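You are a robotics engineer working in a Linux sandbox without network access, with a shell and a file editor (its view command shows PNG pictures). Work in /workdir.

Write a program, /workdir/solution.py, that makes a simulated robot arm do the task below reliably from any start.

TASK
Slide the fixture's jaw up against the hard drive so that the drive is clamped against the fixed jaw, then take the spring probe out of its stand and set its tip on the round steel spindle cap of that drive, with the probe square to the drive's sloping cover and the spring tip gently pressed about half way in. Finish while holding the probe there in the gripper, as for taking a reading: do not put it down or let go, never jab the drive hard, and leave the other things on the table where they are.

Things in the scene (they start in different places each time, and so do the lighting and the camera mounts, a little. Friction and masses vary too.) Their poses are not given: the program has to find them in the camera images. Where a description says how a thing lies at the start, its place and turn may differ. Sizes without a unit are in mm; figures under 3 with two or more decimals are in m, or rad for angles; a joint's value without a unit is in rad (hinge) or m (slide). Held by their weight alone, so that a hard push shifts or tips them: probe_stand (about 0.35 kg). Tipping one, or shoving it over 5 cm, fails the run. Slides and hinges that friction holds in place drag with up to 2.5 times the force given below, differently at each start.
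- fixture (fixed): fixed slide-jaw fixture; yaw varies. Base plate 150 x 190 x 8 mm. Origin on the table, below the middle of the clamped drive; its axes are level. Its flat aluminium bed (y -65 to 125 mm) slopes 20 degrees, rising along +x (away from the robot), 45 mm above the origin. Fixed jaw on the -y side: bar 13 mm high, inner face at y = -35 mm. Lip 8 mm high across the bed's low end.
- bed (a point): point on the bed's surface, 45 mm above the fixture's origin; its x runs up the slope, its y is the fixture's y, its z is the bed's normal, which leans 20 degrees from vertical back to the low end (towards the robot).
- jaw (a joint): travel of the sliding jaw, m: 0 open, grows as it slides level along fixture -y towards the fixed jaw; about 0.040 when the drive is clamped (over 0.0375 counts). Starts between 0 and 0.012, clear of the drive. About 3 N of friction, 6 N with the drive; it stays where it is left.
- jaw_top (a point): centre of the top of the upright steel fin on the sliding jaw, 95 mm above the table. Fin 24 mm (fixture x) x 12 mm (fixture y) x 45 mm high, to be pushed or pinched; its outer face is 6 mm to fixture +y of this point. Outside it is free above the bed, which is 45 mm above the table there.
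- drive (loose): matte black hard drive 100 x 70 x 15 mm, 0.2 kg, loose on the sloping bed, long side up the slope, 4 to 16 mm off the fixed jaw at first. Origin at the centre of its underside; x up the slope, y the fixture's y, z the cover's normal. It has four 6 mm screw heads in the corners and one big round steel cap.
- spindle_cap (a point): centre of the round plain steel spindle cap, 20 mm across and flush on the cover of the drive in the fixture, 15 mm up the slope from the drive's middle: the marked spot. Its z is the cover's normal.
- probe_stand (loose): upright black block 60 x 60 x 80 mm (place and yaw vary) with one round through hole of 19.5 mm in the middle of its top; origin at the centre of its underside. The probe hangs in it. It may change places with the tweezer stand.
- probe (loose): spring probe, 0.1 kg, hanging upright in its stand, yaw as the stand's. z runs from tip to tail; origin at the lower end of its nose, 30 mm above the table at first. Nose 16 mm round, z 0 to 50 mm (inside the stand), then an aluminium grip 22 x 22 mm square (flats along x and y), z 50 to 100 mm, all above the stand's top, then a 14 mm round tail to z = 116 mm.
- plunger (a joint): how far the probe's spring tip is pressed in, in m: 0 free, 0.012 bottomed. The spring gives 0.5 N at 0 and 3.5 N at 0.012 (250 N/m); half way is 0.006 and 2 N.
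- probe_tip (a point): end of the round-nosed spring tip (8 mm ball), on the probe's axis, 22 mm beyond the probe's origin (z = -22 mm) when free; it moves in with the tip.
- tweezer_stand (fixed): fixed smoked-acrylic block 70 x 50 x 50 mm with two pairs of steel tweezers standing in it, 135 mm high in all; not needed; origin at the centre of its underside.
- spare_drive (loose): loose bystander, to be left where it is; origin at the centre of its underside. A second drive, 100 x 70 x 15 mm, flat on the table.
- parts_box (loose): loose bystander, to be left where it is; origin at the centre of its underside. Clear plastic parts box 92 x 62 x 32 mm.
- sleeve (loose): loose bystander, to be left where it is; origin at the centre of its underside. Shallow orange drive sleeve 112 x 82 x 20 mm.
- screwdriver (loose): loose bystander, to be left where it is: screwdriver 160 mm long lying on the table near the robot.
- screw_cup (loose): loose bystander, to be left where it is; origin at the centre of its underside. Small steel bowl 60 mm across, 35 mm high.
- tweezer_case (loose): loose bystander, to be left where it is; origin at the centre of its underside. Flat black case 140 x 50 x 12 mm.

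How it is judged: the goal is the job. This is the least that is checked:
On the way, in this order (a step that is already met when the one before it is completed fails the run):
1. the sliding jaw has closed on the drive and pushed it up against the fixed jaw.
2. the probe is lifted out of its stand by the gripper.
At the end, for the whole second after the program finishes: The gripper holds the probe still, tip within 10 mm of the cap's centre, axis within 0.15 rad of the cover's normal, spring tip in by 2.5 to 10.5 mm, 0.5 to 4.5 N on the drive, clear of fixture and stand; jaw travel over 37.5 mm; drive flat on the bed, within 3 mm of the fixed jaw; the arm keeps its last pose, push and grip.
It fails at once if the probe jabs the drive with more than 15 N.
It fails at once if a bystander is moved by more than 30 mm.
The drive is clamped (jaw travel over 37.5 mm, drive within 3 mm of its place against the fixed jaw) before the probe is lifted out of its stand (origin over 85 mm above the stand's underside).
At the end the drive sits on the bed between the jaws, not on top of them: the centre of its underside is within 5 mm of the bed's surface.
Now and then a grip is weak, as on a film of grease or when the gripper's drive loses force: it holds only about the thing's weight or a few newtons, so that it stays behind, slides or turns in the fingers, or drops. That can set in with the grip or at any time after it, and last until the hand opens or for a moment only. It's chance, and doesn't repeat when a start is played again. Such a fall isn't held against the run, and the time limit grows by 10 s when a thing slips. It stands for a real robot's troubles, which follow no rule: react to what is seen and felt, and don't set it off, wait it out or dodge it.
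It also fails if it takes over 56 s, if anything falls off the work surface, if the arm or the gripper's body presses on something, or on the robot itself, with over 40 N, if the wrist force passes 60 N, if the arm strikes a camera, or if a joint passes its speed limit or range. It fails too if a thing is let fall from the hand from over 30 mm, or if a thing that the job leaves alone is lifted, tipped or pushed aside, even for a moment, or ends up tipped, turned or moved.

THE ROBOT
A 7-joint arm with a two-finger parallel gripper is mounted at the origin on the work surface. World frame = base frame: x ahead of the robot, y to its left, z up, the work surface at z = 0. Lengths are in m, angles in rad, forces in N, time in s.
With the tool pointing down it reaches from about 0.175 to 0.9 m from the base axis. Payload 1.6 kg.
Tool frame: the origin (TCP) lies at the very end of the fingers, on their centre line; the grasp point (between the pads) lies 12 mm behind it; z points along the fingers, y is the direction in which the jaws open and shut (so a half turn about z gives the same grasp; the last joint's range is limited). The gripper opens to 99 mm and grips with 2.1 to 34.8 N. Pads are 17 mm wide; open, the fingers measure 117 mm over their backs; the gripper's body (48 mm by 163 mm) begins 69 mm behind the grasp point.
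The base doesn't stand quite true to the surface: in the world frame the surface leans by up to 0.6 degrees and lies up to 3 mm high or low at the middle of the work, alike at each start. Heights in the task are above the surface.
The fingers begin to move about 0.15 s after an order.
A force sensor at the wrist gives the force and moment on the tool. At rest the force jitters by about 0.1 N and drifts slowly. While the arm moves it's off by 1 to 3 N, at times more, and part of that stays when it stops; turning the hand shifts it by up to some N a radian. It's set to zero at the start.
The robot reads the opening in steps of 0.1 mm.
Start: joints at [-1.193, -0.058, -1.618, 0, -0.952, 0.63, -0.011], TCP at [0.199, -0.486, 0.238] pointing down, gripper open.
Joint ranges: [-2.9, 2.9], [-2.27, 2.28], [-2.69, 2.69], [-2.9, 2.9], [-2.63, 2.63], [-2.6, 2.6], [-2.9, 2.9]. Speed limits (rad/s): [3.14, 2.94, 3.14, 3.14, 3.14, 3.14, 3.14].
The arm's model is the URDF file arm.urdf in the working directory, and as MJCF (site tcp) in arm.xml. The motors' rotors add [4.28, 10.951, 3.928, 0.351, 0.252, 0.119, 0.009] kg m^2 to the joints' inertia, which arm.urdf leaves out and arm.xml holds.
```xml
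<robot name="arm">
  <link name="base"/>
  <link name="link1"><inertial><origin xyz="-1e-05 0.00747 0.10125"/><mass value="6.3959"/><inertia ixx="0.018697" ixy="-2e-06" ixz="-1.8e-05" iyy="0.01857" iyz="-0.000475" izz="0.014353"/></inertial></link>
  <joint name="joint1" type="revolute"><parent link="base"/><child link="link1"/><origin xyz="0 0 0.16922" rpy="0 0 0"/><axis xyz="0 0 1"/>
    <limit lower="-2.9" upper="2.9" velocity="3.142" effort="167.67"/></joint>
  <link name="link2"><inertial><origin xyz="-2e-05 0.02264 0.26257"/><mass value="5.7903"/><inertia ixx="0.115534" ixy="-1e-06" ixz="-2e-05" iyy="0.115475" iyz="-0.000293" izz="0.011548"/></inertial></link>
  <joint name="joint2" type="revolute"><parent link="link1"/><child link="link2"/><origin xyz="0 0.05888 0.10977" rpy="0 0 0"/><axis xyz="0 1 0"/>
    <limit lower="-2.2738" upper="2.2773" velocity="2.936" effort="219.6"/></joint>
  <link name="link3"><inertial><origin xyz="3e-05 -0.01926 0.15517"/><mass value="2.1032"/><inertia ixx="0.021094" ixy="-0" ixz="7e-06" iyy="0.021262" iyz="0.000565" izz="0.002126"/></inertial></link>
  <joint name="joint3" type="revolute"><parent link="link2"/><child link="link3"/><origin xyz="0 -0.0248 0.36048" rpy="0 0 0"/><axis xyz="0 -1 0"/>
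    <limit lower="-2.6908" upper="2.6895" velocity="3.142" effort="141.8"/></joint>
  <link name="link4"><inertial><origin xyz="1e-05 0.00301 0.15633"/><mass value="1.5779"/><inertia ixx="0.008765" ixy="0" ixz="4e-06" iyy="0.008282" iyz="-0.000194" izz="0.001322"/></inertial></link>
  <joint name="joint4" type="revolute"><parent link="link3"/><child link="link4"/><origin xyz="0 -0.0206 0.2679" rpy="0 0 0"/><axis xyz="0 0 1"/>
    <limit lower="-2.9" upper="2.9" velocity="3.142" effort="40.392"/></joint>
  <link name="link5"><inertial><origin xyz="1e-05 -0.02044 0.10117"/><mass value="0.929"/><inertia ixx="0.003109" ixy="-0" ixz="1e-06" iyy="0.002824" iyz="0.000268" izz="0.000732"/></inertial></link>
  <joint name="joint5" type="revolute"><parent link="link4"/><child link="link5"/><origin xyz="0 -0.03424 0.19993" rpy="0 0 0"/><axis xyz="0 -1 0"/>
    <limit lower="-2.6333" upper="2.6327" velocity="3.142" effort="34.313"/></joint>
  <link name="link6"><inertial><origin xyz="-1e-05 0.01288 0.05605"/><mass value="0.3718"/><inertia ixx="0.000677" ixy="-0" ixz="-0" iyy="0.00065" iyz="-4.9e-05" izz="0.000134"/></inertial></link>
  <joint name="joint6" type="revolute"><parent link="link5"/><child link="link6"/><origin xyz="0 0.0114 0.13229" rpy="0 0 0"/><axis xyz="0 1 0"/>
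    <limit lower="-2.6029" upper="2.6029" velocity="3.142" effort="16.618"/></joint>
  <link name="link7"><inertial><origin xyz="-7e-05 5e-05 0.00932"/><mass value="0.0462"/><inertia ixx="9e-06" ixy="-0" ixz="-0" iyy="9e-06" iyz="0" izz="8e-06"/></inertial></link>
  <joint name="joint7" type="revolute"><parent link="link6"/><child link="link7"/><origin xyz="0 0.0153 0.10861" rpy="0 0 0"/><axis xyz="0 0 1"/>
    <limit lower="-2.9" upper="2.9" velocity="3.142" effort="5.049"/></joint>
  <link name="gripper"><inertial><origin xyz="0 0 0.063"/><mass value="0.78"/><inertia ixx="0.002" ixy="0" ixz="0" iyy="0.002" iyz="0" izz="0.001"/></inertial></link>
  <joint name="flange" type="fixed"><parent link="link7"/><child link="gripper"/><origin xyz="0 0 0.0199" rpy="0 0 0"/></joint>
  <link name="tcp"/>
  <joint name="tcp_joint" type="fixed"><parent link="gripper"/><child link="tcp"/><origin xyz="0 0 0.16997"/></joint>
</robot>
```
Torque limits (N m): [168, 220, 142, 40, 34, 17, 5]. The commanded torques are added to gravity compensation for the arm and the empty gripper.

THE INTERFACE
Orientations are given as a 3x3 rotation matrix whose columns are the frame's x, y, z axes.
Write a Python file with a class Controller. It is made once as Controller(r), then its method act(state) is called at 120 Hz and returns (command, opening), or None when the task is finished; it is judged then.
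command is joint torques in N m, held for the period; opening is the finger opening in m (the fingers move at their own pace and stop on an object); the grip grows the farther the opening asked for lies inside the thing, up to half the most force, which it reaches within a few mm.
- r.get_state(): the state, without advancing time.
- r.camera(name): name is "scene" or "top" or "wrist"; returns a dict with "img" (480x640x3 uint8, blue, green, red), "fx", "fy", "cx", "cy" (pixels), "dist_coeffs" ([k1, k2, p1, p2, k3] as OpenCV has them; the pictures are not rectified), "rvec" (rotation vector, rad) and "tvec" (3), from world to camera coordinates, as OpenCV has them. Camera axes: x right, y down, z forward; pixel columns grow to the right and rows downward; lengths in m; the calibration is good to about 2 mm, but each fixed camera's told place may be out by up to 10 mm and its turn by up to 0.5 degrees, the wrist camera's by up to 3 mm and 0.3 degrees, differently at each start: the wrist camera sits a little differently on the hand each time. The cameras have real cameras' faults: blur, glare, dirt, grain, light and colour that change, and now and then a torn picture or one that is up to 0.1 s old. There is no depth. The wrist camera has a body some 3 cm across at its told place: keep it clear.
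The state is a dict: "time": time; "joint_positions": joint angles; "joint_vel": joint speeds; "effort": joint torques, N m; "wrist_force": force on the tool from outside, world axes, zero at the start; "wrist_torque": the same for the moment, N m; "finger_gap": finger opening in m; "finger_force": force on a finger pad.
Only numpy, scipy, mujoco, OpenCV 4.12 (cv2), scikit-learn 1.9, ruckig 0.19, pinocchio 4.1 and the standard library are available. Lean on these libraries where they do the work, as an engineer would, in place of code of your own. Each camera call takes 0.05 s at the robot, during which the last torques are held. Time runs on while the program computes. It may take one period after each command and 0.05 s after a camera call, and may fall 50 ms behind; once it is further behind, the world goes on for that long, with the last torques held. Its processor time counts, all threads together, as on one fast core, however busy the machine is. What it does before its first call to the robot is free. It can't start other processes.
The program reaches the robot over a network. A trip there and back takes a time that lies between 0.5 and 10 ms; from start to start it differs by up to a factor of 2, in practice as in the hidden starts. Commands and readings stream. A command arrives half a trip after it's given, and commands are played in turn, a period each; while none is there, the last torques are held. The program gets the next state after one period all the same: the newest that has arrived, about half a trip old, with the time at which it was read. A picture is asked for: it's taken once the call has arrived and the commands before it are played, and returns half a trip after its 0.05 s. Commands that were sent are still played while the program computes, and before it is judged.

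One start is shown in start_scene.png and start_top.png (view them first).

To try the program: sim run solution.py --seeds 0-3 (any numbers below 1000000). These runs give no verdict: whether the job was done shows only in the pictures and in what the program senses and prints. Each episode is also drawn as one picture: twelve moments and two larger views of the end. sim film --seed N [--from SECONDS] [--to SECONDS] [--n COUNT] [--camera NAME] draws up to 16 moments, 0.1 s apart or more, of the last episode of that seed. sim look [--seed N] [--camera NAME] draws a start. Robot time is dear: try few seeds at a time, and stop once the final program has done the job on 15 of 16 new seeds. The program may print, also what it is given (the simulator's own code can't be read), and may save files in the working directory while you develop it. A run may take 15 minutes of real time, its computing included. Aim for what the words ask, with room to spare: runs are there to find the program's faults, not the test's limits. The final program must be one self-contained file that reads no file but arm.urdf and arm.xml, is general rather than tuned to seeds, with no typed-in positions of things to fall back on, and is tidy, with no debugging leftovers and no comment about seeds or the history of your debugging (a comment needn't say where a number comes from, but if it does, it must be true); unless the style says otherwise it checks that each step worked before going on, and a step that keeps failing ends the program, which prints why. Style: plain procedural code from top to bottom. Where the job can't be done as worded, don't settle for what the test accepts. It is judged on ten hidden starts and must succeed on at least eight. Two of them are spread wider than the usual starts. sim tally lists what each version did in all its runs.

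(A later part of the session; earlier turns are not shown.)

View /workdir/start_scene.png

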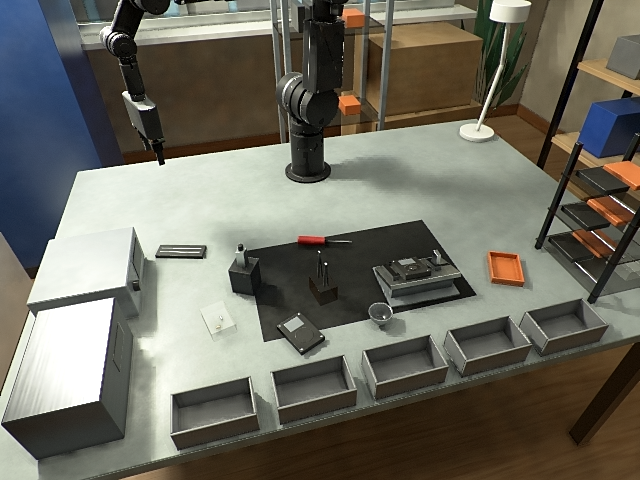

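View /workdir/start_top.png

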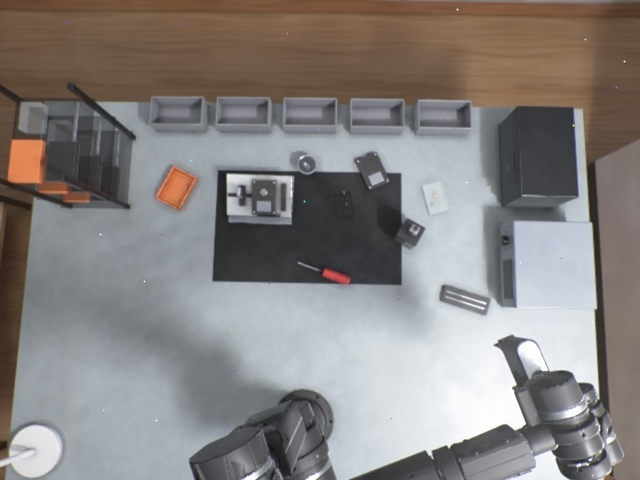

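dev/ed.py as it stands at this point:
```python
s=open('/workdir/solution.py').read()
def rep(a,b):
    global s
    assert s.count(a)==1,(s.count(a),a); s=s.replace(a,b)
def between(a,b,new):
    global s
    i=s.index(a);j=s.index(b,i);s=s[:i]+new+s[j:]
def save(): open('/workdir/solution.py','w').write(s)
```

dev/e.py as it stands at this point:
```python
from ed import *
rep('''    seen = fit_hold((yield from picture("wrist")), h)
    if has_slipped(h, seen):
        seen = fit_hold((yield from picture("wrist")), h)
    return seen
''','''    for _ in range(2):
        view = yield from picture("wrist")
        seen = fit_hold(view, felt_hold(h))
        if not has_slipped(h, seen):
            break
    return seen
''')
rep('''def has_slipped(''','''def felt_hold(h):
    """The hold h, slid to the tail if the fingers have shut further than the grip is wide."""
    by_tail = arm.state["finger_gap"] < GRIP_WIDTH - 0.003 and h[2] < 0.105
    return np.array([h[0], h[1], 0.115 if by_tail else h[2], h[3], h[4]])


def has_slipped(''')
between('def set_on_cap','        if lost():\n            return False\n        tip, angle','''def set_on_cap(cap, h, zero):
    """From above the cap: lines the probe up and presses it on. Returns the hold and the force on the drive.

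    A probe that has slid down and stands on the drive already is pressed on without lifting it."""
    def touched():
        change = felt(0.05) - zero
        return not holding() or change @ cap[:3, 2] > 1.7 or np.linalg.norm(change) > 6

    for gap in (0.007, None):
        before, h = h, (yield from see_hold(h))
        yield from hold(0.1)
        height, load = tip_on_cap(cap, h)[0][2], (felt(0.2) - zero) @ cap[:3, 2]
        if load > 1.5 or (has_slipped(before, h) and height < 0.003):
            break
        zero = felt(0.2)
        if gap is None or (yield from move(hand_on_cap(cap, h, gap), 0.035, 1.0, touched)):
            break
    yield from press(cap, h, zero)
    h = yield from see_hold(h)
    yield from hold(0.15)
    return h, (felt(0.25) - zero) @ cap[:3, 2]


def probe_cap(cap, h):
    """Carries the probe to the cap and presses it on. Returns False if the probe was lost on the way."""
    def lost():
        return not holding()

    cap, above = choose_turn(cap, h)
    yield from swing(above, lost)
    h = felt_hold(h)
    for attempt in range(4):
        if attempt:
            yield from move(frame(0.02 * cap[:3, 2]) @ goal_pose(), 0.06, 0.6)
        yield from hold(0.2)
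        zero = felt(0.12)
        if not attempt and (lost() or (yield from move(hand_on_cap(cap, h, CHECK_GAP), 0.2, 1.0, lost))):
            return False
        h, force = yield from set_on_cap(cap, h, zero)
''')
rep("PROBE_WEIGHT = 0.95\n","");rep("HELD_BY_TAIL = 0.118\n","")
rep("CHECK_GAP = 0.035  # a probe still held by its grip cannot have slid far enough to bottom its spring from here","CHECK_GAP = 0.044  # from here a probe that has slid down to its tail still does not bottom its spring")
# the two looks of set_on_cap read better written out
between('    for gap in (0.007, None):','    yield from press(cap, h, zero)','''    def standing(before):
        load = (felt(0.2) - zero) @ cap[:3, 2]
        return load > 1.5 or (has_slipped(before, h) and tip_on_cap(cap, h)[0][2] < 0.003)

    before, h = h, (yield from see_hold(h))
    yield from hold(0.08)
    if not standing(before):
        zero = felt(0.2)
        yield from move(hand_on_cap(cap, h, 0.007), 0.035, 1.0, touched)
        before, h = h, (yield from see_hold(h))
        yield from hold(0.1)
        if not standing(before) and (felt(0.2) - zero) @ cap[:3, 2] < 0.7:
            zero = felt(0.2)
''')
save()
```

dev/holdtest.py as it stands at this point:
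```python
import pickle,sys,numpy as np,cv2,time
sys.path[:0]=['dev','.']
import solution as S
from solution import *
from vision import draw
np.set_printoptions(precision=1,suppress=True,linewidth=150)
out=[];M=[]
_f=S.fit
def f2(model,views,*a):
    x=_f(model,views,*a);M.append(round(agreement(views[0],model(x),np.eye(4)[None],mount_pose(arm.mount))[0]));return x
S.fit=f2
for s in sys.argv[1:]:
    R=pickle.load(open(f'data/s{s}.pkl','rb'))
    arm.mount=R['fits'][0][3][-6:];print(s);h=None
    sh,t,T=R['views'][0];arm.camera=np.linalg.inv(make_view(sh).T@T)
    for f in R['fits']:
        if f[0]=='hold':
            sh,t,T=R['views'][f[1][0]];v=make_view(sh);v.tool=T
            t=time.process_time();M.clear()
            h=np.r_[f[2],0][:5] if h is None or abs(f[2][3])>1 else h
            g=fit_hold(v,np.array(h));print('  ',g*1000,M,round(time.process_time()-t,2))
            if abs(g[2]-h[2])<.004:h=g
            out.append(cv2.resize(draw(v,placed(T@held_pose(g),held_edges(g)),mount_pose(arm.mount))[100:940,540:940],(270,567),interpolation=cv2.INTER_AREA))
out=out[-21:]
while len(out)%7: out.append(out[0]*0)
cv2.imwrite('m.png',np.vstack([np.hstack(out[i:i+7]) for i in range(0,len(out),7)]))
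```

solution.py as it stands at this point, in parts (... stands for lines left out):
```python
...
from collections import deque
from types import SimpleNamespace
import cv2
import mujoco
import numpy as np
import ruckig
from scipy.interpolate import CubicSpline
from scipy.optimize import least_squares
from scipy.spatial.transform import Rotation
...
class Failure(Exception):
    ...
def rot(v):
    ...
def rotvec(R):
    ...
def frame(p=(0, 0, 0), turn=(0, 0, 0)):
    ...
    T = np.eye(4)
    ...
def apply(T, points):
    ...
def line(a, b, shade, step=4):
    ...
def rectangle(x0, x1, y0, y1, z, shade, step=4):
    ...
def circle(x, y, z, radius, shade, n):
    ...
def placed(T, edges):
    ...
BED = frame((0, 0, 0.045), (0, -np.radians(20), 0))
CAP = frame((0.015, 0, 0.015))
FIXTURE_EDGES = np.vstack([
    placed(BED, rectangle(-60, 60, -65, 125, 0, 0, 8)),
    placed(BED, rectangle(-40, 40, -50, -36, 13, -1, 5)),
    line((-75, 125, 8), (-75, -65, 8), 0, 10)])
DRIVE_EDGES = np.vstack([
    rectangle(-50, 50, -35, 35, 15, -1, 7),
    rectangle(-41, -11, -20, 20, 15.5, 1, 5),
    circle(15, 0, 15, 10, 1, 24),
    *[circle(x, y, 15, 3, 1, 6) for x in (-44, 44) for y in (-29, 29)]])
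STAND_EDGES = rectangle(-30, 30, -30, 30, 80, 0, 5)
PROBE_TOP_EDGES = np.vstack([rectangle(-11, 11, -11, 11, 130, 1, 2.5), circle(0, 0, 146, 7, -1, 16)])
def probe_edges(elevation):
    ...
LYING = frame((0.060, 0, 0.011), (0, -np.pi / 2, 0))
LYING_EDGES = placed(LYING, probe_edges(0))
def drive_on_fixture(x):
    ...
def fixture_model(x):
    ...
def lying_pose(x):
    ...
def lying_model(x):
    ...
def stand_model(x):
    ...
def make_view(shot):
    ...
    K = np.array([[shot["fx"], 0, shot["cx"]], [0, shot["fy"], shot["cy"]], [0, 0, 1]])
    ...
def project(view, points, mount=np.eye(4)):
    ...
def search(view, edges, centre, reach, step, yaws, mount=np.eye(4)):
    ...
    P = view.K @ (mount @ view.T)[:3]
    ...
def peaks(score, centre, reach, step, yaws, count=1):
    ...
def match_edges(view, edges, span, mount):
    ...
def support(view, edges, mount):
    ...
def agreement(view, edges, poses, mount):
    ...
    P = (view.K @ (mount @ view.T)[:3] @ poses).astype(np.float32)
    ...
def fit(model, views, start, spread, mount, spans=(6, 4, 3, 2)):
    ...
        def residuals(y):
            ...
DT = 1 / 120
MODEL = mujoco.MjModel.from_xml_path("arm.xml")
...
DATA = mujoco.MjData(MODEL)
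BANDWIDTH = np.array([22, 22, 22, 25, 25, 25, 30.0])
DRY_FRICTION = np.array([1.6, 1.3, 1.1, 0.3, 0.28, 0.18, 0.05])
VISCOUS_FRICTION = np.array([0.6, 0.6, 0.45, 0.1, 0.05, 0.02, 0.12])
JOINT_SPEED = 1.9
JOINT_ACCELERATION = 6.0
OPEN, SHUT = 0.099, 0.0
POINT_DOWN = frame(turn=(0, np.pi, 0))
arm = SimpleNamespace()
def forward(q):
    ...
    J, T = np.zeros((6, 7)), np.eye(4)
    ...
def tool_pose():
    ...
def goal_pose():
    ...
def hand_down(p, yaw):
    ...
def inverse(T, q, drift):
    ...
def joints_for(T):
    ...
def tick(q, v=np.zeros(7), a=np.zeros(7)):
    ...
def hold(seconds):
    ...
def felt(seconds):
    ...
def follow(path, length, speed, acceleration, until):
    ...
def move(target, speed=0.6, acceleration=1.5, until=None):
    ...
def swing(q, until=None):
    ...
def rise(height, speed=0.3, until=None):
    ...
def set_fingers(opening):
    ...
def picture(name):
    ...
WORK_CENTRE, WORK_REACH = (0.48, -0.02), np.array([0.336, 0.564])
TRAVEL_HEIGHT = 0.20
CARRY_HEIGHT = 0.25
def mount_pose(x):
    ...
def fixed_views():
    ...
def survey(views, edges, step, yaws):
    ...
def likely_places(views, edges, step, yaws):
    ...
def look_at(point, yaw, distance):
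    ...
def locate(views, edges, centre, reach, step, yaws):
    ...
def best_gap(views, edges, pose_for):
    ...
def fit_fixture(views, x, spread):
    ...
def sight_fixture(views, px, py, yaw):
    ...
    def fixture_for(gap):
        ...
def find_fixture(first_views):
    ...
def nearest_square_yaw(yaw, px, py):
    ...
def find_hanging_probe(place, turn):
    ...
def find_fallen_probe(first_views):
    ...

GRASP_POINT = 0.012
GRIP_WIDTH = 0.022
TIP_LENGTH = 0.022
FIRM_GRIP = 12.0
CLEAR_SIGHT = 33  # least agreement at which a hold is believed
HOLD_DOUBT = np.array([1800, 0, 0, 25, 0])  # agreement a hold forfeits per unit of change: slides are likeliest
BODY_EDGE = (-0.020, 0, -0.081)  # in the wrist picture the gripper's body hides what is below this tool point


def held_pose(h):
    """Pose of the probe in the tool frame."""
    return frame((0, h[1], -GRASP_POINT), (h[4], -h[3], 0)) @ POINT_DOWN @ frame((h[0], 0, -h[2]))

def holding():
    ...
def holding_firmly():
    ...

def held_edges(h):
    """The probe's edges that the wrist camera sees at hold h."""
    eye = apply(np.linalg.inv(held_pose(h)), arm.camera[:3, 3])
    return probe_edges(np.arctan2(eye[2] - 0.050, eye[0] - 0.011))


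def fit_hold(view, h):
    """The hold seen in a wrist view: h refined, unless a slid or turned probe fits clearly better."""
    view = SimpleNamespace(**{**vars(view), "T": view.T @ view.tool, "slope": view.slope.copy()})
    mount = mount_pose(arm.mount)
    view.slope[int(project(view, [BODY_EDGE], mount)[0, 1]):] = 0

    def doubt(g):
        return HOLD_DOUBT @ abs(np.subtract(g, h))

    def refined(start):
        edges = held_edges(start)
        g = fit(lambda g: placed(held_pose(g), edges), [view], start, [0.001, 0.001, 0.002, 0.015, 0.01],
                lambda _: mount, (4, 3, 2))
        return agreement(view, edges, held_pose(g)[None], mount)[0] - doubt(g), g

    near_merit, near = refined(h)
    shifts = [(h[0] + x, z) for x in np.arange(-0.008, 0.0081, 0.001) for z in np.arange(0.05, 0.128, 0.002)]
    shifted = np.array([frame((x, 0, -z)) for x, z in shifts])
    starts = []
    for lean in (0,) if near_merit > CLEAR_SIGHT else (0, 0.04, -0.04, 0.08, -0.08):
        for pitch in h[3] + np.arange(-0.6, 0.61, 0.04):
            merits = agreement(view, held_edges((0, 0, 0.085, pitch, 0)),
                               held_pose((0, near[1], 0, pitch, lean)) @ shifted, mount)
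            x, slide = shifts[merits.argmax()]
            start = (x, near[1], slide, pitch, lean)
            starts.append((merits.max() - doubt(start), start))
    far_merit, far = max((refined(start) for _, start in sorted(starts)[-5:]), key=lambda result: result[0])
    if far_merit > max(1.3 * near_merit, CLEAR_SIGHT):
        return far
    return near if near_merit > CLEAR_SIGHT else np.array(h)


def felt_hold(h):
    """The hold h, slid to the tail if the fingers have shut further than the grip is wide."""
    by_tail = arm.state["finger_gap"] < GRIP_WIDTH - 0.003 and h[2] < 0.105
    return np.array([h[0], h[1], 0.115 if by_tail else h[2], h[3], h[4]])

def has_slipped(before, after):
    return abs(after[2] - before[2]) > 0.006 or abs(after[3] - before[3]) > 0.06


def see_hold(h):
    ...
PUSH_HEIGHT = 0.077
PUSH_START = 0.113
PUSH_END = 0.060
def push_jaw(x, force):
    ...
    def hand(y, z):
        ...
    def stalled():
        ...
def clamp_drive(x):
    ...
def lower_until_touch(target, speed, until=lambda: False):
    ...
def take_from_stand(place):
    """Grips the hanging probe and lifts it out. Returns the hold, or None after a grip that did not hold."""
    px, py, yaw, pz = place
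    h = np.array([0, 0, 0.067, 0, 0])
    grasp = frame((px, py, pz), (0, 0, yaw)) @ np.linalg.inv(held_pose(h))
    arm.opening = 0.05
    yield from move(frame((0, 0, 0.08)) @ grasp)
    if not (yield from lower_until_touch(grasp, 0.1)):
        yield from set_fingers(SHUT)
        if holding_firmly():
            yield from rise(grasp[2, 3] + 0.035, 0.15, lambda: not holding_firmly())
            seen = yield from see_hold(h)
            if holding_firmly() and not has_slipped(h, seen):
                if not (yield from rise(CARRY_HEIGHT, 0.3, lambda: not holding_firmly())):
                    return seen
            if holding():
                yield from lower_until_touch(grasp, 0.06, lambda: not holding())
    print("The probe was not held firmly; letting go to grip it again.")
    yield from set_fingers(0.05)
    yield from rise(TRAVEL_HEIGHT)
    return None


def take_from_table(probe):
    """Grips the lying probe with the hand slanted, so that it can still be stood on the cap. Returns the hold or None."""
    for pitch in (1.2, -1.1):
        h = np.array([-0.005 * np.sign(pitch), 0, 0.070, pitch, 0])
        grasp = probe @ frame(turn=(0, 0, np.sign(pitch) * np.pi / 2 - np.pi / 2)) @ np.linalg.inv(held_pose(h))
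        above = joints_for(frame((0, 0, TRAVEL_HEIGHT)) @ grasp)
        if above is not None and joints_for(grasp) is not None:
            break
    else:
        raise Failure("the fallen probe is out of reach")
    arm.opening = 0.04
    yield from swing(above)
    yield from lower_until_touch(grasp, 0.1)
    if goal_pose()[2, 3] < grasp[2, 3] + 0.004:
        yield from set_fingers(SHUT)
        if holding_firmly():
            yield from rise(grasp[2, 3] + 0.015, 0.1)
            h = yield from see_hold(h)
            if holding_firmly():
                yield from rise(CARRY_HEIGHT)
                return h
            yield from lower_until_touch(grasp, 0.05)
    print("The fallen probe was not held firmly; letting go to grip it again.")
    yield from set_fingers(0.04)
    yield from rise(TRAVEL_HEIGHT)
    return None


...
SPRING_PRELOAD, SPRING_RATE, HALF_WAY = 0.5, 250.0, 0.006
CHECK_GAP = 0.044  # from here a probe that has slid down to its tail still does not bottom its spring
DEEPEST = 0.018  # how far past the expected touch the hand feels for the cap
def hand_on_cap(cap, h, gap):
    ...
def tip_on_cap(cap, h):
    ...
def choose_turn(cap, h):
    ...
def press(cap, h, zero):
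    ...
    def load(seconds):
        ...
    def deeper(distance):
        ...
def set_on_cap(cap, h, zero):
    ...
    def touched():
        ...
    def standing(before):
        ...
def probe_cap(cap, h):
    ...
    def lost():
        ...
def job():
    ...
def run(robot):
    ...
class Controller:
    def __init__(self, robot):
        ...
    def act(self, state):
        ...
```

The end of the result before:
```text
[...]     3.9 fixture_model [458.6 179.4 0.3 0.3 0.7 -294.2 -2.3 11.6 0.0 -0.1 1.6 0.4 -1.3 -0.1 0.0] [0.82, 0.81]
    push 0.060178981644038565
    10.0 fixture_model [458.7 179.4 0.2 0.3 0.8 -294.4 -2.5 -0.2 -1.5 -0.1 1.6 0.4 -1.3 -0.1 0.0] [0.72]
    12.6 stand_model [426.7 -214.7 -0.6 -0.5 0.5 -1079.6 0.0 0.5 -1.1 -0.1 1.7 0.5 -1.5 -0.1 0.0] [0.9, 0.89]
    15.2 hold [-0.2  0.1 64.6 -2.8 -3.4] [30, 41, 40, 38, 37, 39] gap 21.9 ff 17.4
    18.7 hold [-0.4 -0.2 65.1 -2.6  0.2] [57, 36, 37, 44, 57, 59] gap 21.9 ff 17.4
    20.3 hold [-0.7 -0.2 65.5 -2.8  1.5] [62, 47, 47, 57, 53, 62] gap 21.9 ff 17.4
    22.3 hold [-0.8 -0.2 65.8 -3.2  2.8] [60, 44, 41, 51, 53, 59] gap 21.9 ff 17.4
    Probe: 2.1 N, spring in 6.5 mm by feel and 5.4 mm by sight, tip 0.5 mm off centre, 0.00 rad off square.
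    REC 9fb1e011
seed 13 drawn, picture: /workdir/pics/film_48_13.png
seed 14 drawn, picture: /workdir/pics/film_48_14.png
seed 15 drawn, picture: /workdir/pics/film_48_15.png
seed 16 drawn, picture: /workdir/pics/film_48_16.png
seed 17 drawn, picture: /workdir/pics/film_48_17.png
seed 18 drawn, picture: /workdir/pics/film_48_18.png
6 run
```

```bash
cd /workdir; cat > dev/e.py <<'E'
from ed import *
between('def fit_hold','def felt_hold','''def fit_hold(view, h):
    """The hold that best explains a wrist view, or the last one known, h, if the view is too poor to tell."""
    view = SimpleNamespace(**{**vars(view), "T": view.T @ view.tool, "slope": view.slope.copy()})
    mount = mount_pose(arm.mount)
    view.slope[int(project(view, [BODY_EDGE], mount)[0, 1]):] = 0

    def doubt(g):
        return HOLD_DOUBT @ abs(np.subtract(g, h))

    def refined(start):
        edges = held_edges(start)
        g = fit(lambda g: placed(held_pose(g), edges), [view], start, [0.001, 0.001, 0.002, 0.015, 0.01],
                lambda _: mount, (4, 3, 2))
        return agreement(view, edges, held_pose(g)[None], mount)[0] - doubt(g), g

    near_merit, near = refined(h)
    shifts = [(h[0] + x, z) for x in np.arange(-0.008, 0.0081, 0.001) for z in np.arange(0.05, 0.128, 0.002)]
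    shifted = np.array([frame((x, 0, -z)) for x, z in shifts])
    starts = []
    for lean in (0,) if near_merit > CLEAR_SIGHT else (0, 0.04, -0.04, 0.08, -0.08):
        for pitch in h[3] + np.arange(-0.6, 0.61, 0.04):
            merits = agreement(view, held_edges((0, 0, 0.085, pitch, 0)),
                               held_pose((0, near[1], 0, pitch, lean)) @ shifted, mount)
            x, slide = shifts[merits.argmax()]
            start = (x, near[1], slide, pitch, lean)
            starts.append((merits.max() - doubt(start), start))
    found = [(near_merit, near), refined(arm.gripped)] + [refined(start) for _, start in sorted(starts)[-5:]]
    merit, best = max(found, key=lambda f: f[0] - SLIP_DOUBT * has_slipped(arm.gripped, f[1]))
    return best if merit > CLEAR_SIGHT else np.array(h)


''')
rep("BODY_EDGE = (","SLIP_DOUBT = 10  # agreement that a hold forfeits if it is not the one gripped\nBODY_EDGE = (")
rep("abs(after[3] - before[3]) > 0.06","abs(after[3] - before[3]) > 0.04")
rep("    h = np.array([0, 0, 0.067, 0, 0])","    h = arm.gripped = np.array([0, 0, 0.067, 0, 0])")
rep("        h = np.array([-0.005","        h = arm.gripped = np.array([-0.005")
rep('''            seen = yield from see_hold(h)
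            if holding_firmly() and not has_slipped(h, seen):
                if not (yield from rise(CARRY_HEIGHT, 0.3, lambda: not holding_firmly())):
                    return seen
''','''            slid = (yield from see_hold(h))[2] - h[2]
            if holding_firmly() and slid < 0.007:
                if not (yield from rise(CARRY_HEIGHT, 0.3, lambda: not holding_firmly())):
                    return h
''')
save()
E
python3 dev/e.py; python3 - <<'E'
s=open('/workdir/dev/holdtest.py').read()
i=s.index("            h=np.r_");j=s.index("            out.append")
s=s[:i]+"""            arm.gripped=np.array([-.005,0,.07,round(f[2][3],1),0]) if f[2][3]>1 else np.array([0,0,.067,0,0])
            if h is None or T[2,3]<.13 and T[2,2]<-.99 or abs(h[3]-arm.gripped[3])>.8: h=arm.gripped
            g=fit_hold(v,np.array(h));print('  ',g*1000,M)
            if T[2,2]>-.99:h=g
"""+s[j:]
open('/workdir/dev/holdtest.py','w').write(s)
E
python3 dev/holdtest.py 1 2 3 4 5 7 8 9 10 12 13 14 15 16 17 18
```

```text
1
   [-2.1 -0.5 70.2 -1.  -0.4] [48, 48, 34, 48, 41, 51, 50]
   [-2.  -0.3 69.9 -3.4  0.1] [61, 61, 47, 26, 50, 54, 65]
   [-2.  -0.3 69.9 -3.6 -0.2] [64, 62, 40, 46, 52, 61, 64]
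   [-2.  -0.3 69.8 -7.1  0. ] [62, 61, 48, 40, 51, 56, 62]
2
   [ -1.7   0.4  68.1 -29.   -0.5] [43, 43, 42, 44, 49, 48, 50]
   [-2.3 -0.1 70.  -5.5  1.6] [60, 60, 41, 46, 46, 51, 63]
   [-2.4 -0.  70.2 -7.3  0.8] [69, 66, 45, 42, 58, 56, 69]
   [-2.4 -0.  70.  -9.5  1.5] [72, 70, 46, 55, 58, 66, 72]
3
   [ -0.6  -0.4  66.  -26.3   0. ] [46, 46, 36, 36, 46, 48, 49]
   [ 0.  -0.6 64.3 -0.9 -1.5] [46, 46, 26, 41, 42, 41, 49]
   [-0.  -0.6 64.5 -1.4 -1. ] [52, 49, 42, 45, 43, 48, 52]
   [-0.1 -0.6 64.7  2.  -0.4] [51, 45, 40, 43, 37, 48, 51]
4
   [-1.  -0.4 68.4  3.4 -4. ] [61, 61, 44, 62, 55, 56, 63]
   [  0.9  -0.6  98.3  29.  -76.9] [8, 8, 34, 44, 41, 51, 51]
   [  0.8  -0.8  98.6  25.2 -74.1] [64, 9, 42, 42, 43, 39, 42]
   [  0.9  -0.7  98.3  33.8 -72.5] [67, 11, 36, 43, 43, 44, 46]
   [ -1.   -0.9 103.8 -45.3 -41.8] [21, 11, 47, 45, 48, 48, 60]
   [  -2.    -1.   104.1 -124.     0.2] [43, 10, 42, 47, 46, 49, 51]
5
   [-1.6 -0.6 68.4  2.4 -1.1] [41, 41, 36, 40, 43, 49, 50]
   [  -7.9   -0.    70.2 1096.5    1.1] [51, 51, 52, 54, 59, 53, 57]
   [  -8.1   -0.5   70.4 1087.8    0.3] [68, 46, 32, 41, 52, 46, 66]
   [  -8.1   -0.6   70.5 1083.8   -1. ] [62, 45, 50, 33, 52, 50, 61]
   [  -8.    -0.6   70.5 1078.9   -3.1] [66, 52, 47, 40, 60, 52, 66]
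7
   [ -0.7   0.2  67.4 -13.9  -1. ] [54, 54, 41, 47, 51, 55, 49]
   [ 0.1  0.3 71.9  2.6 -7.2] [32, 32, 45, 49, 57, 56, 53]
   [  0.1   0.1  72.    4.2 -11.6] [57, 32, 37, 44, 40, 50, 55]
   [  0.3  -0.1  71.7   3.9 -13.9] [60, 32, 41, 39, 45, 48, 60]
   [  0.4  -0.1  71.6   4.2 -14.2] [62, 33, 54, 43, 55, 62, 54]
8
   [-3.8  0.2 72.1  1.7 -4.4] [38, 38, 38, 33, 51, 47, 44]
   [ -1.1   0.6  66.3 -31.4  -1.9] [37, 37, 42, 34, 49, 45, 46]
   [-3.8  0.2 72.1  1.3 -3.9] [38, 38, 36, 34, 51, 46, 46]
   [-3.8  0.2 72.2  2.4 -3.3] [39, 39, 33, 42, 50, 45, 45]
   [ 1.5  0.3 72.  -9.8 -8.4] [23, 23, 46, 55, 52, 56, 62]
   [  1.3   0.3  72.2 -13.4  -7.7] [62, 21, 39, 59, 42, 52, 63]
   [  1.2   0.4  72.5 -13.4 -10.5] [64, 28, 40, 42, 58, 46, 64]
   [  1.2   0.3  72.4 -13.8  -5.6] [66, 30, 39, 45, 48, 51, 66]
9
   [-1.  -0.2 66.1  5.3 -0.8] [36, 36, 40, 49, 45, 48, 49]
   [-3.3 -0.9 81.7 25.4 -1.4] [24, 24, 53, 54, 69, 57, 58]
   [-3.3 -1.1 82.  19.4 -3. ] [70, 25, 49, 49, 52, 55, 70]
   [-3.3 -1.  82.1 16.2 -2.5] [70, 28, 51, 53, 53, 54, 70]
   [-3.2 -1.1 81.9 13.1 -3.3] [64, 23, 48, 48, 59, 64, 64]
10
   [-0.6 -0.4 66.4  1.3  1.9] [58, 58, 37, 48, 57, 55, 59]
   [  -7.4   -0.3   70.2 1238.3   -1.3] [53, 53, 56, 60, 59, 61, 64]
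   [  -7.5   -0.3   70.3 1236.5   -3.2] [62, 47, 59, 60, 58, 64, 63]
   [  -7.5   -0.2   70.3 1235.    -2.3] [63, 46, 64, 59, 61, 63, 63]
   [  -7.4   -0.2   70.4 1233.    -2.4] [64, 54, 63, 57, 63, 62, 65]
12
   [-0.6 -0.6 67.  -6.8  1.2] [48, 48, 36, 47, 42, 47, 48]
   [ -0.5  -0.5  88.3  -4.9 -74.3] [10, 10, 33, 45, 46, 54, 57]
   [ -0.8  -0.6  88.8  -6.  -71.4] [58, 13, 29, 30, 30, 32, 37]
   [ -1.   -0.7  89.2  -4.6 -69.6] [52, 7, 35, 34, 27, 31, 31]
   [ -1.1  -0.7  89.5  -5.6 -68.6] [61, 16, 34, 35, 32, 35, 34]
13
   [-1.  -0.2 66.4  2.5  2. ] [36, 36, 50, 39, 45, 46, 52]
   [-1.1 -0.2 66.4  3.8  2.3] [37, 37, 40, 44, 40, 46, 52]
   [-3.1 -0.6 70.2 31.7  1.9] [38, 38, 39, 50, 47, 45, 51]
   [-1.  -0.2 66.3  1.5  2.2] [38, 38, 38, 47, 47, 46, 50]
   [-1.4 -0.2 68.  -4.9  3.4] [61, 61, 31, 40, 45, 51, 64]
   [-1.6 -0.2 68.2 -7.   1.7] [63, 60, 47, 51, 51, 63, 63]
   [-1.7 -0.2 68.2 -8.3  2.4] [67, 65, 42, 55, 55, 57, 67]
14
   [-1.2 -0.6 68.1 -5.1  2. ] [35, 35, 30, 39, 41, 48, 46]
   [ 1.  -0.3 62.4 -1.4 -1.4] [33, 33, 31, 35, 36, 36, 38]
   [-2.7 -0.9 69.8  2.9 -3.1] [42, 44, 30, 35, 42, 49, 44]
   [-2.6 -0.9 69.7  3.4 -4.8] [47, 42, 35, 44, 42, 47, 46]
15
   [ -0.2  -0.3  66.3 -28.2   2.5] [48, 48, 33, 49, 41, 51, 51]
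   [-0.4 -0.2 66.7 -5.5 -0.4] [48, 48, 34, 38, 51, 44, 48]
   [-0.3 -0.2 66.7 -6.4 -0.5] [55, 55, 40, 46, 49, 52, 56]
   [-2.1 -0.4 69.7 -3.2 -1.4] [49, 49, 49, 39, 53, 53, 56]
16
   [ -0.9   0.1  67.  -32.9   1.3] [51, 51, 46, 51, 52, 53, 56]
   [-2.  -0.2 68.   4.9 -1.8] [48, 48, 40, 42, 49, 58, 63]
   [-2.2 -0.2 68.   2.6 -1.1] [64, 56, 49, 46, 56, 59, 66]
   [-2.3 -0.3 68.  -0.6 -0. ] [63, 58, 45, 51, 55, 61, 63]
17
   [-0.8  0.2 66.1  4.5 -1.1] [34, 34, 39, 37, 43, 42, 43]
   [-0.1  0.1 70.2 -0.3  1.3] [60, 60, 37, 43, 46, 57, 62]
   [-0.1  0.1 70.5 -1.6  1.1] [68, 64, 55, 55, 61, 60, 68]
   [-0.2  0.1 70.4 -3.5  1.5] [65, 66, 47, 59, 59, 63, 66]
18
   [-0.2  0.1 64.6 -2.8 -3.4] [30, 30, 41, 40, 38, 37, 39]
   [-1.9 -0.5 67.8  4.7  0.8] [52, 52, 36, 37, 45, 55, 58]
   [-1.9 -0.5 67.7  4.6  0.7] [60, 61, 46, 48, 55, 52, 60]
   [-1.8 -0.4 67.6  3.   1. ] [58, 57, 41, 49, 51, 51, 58]
```

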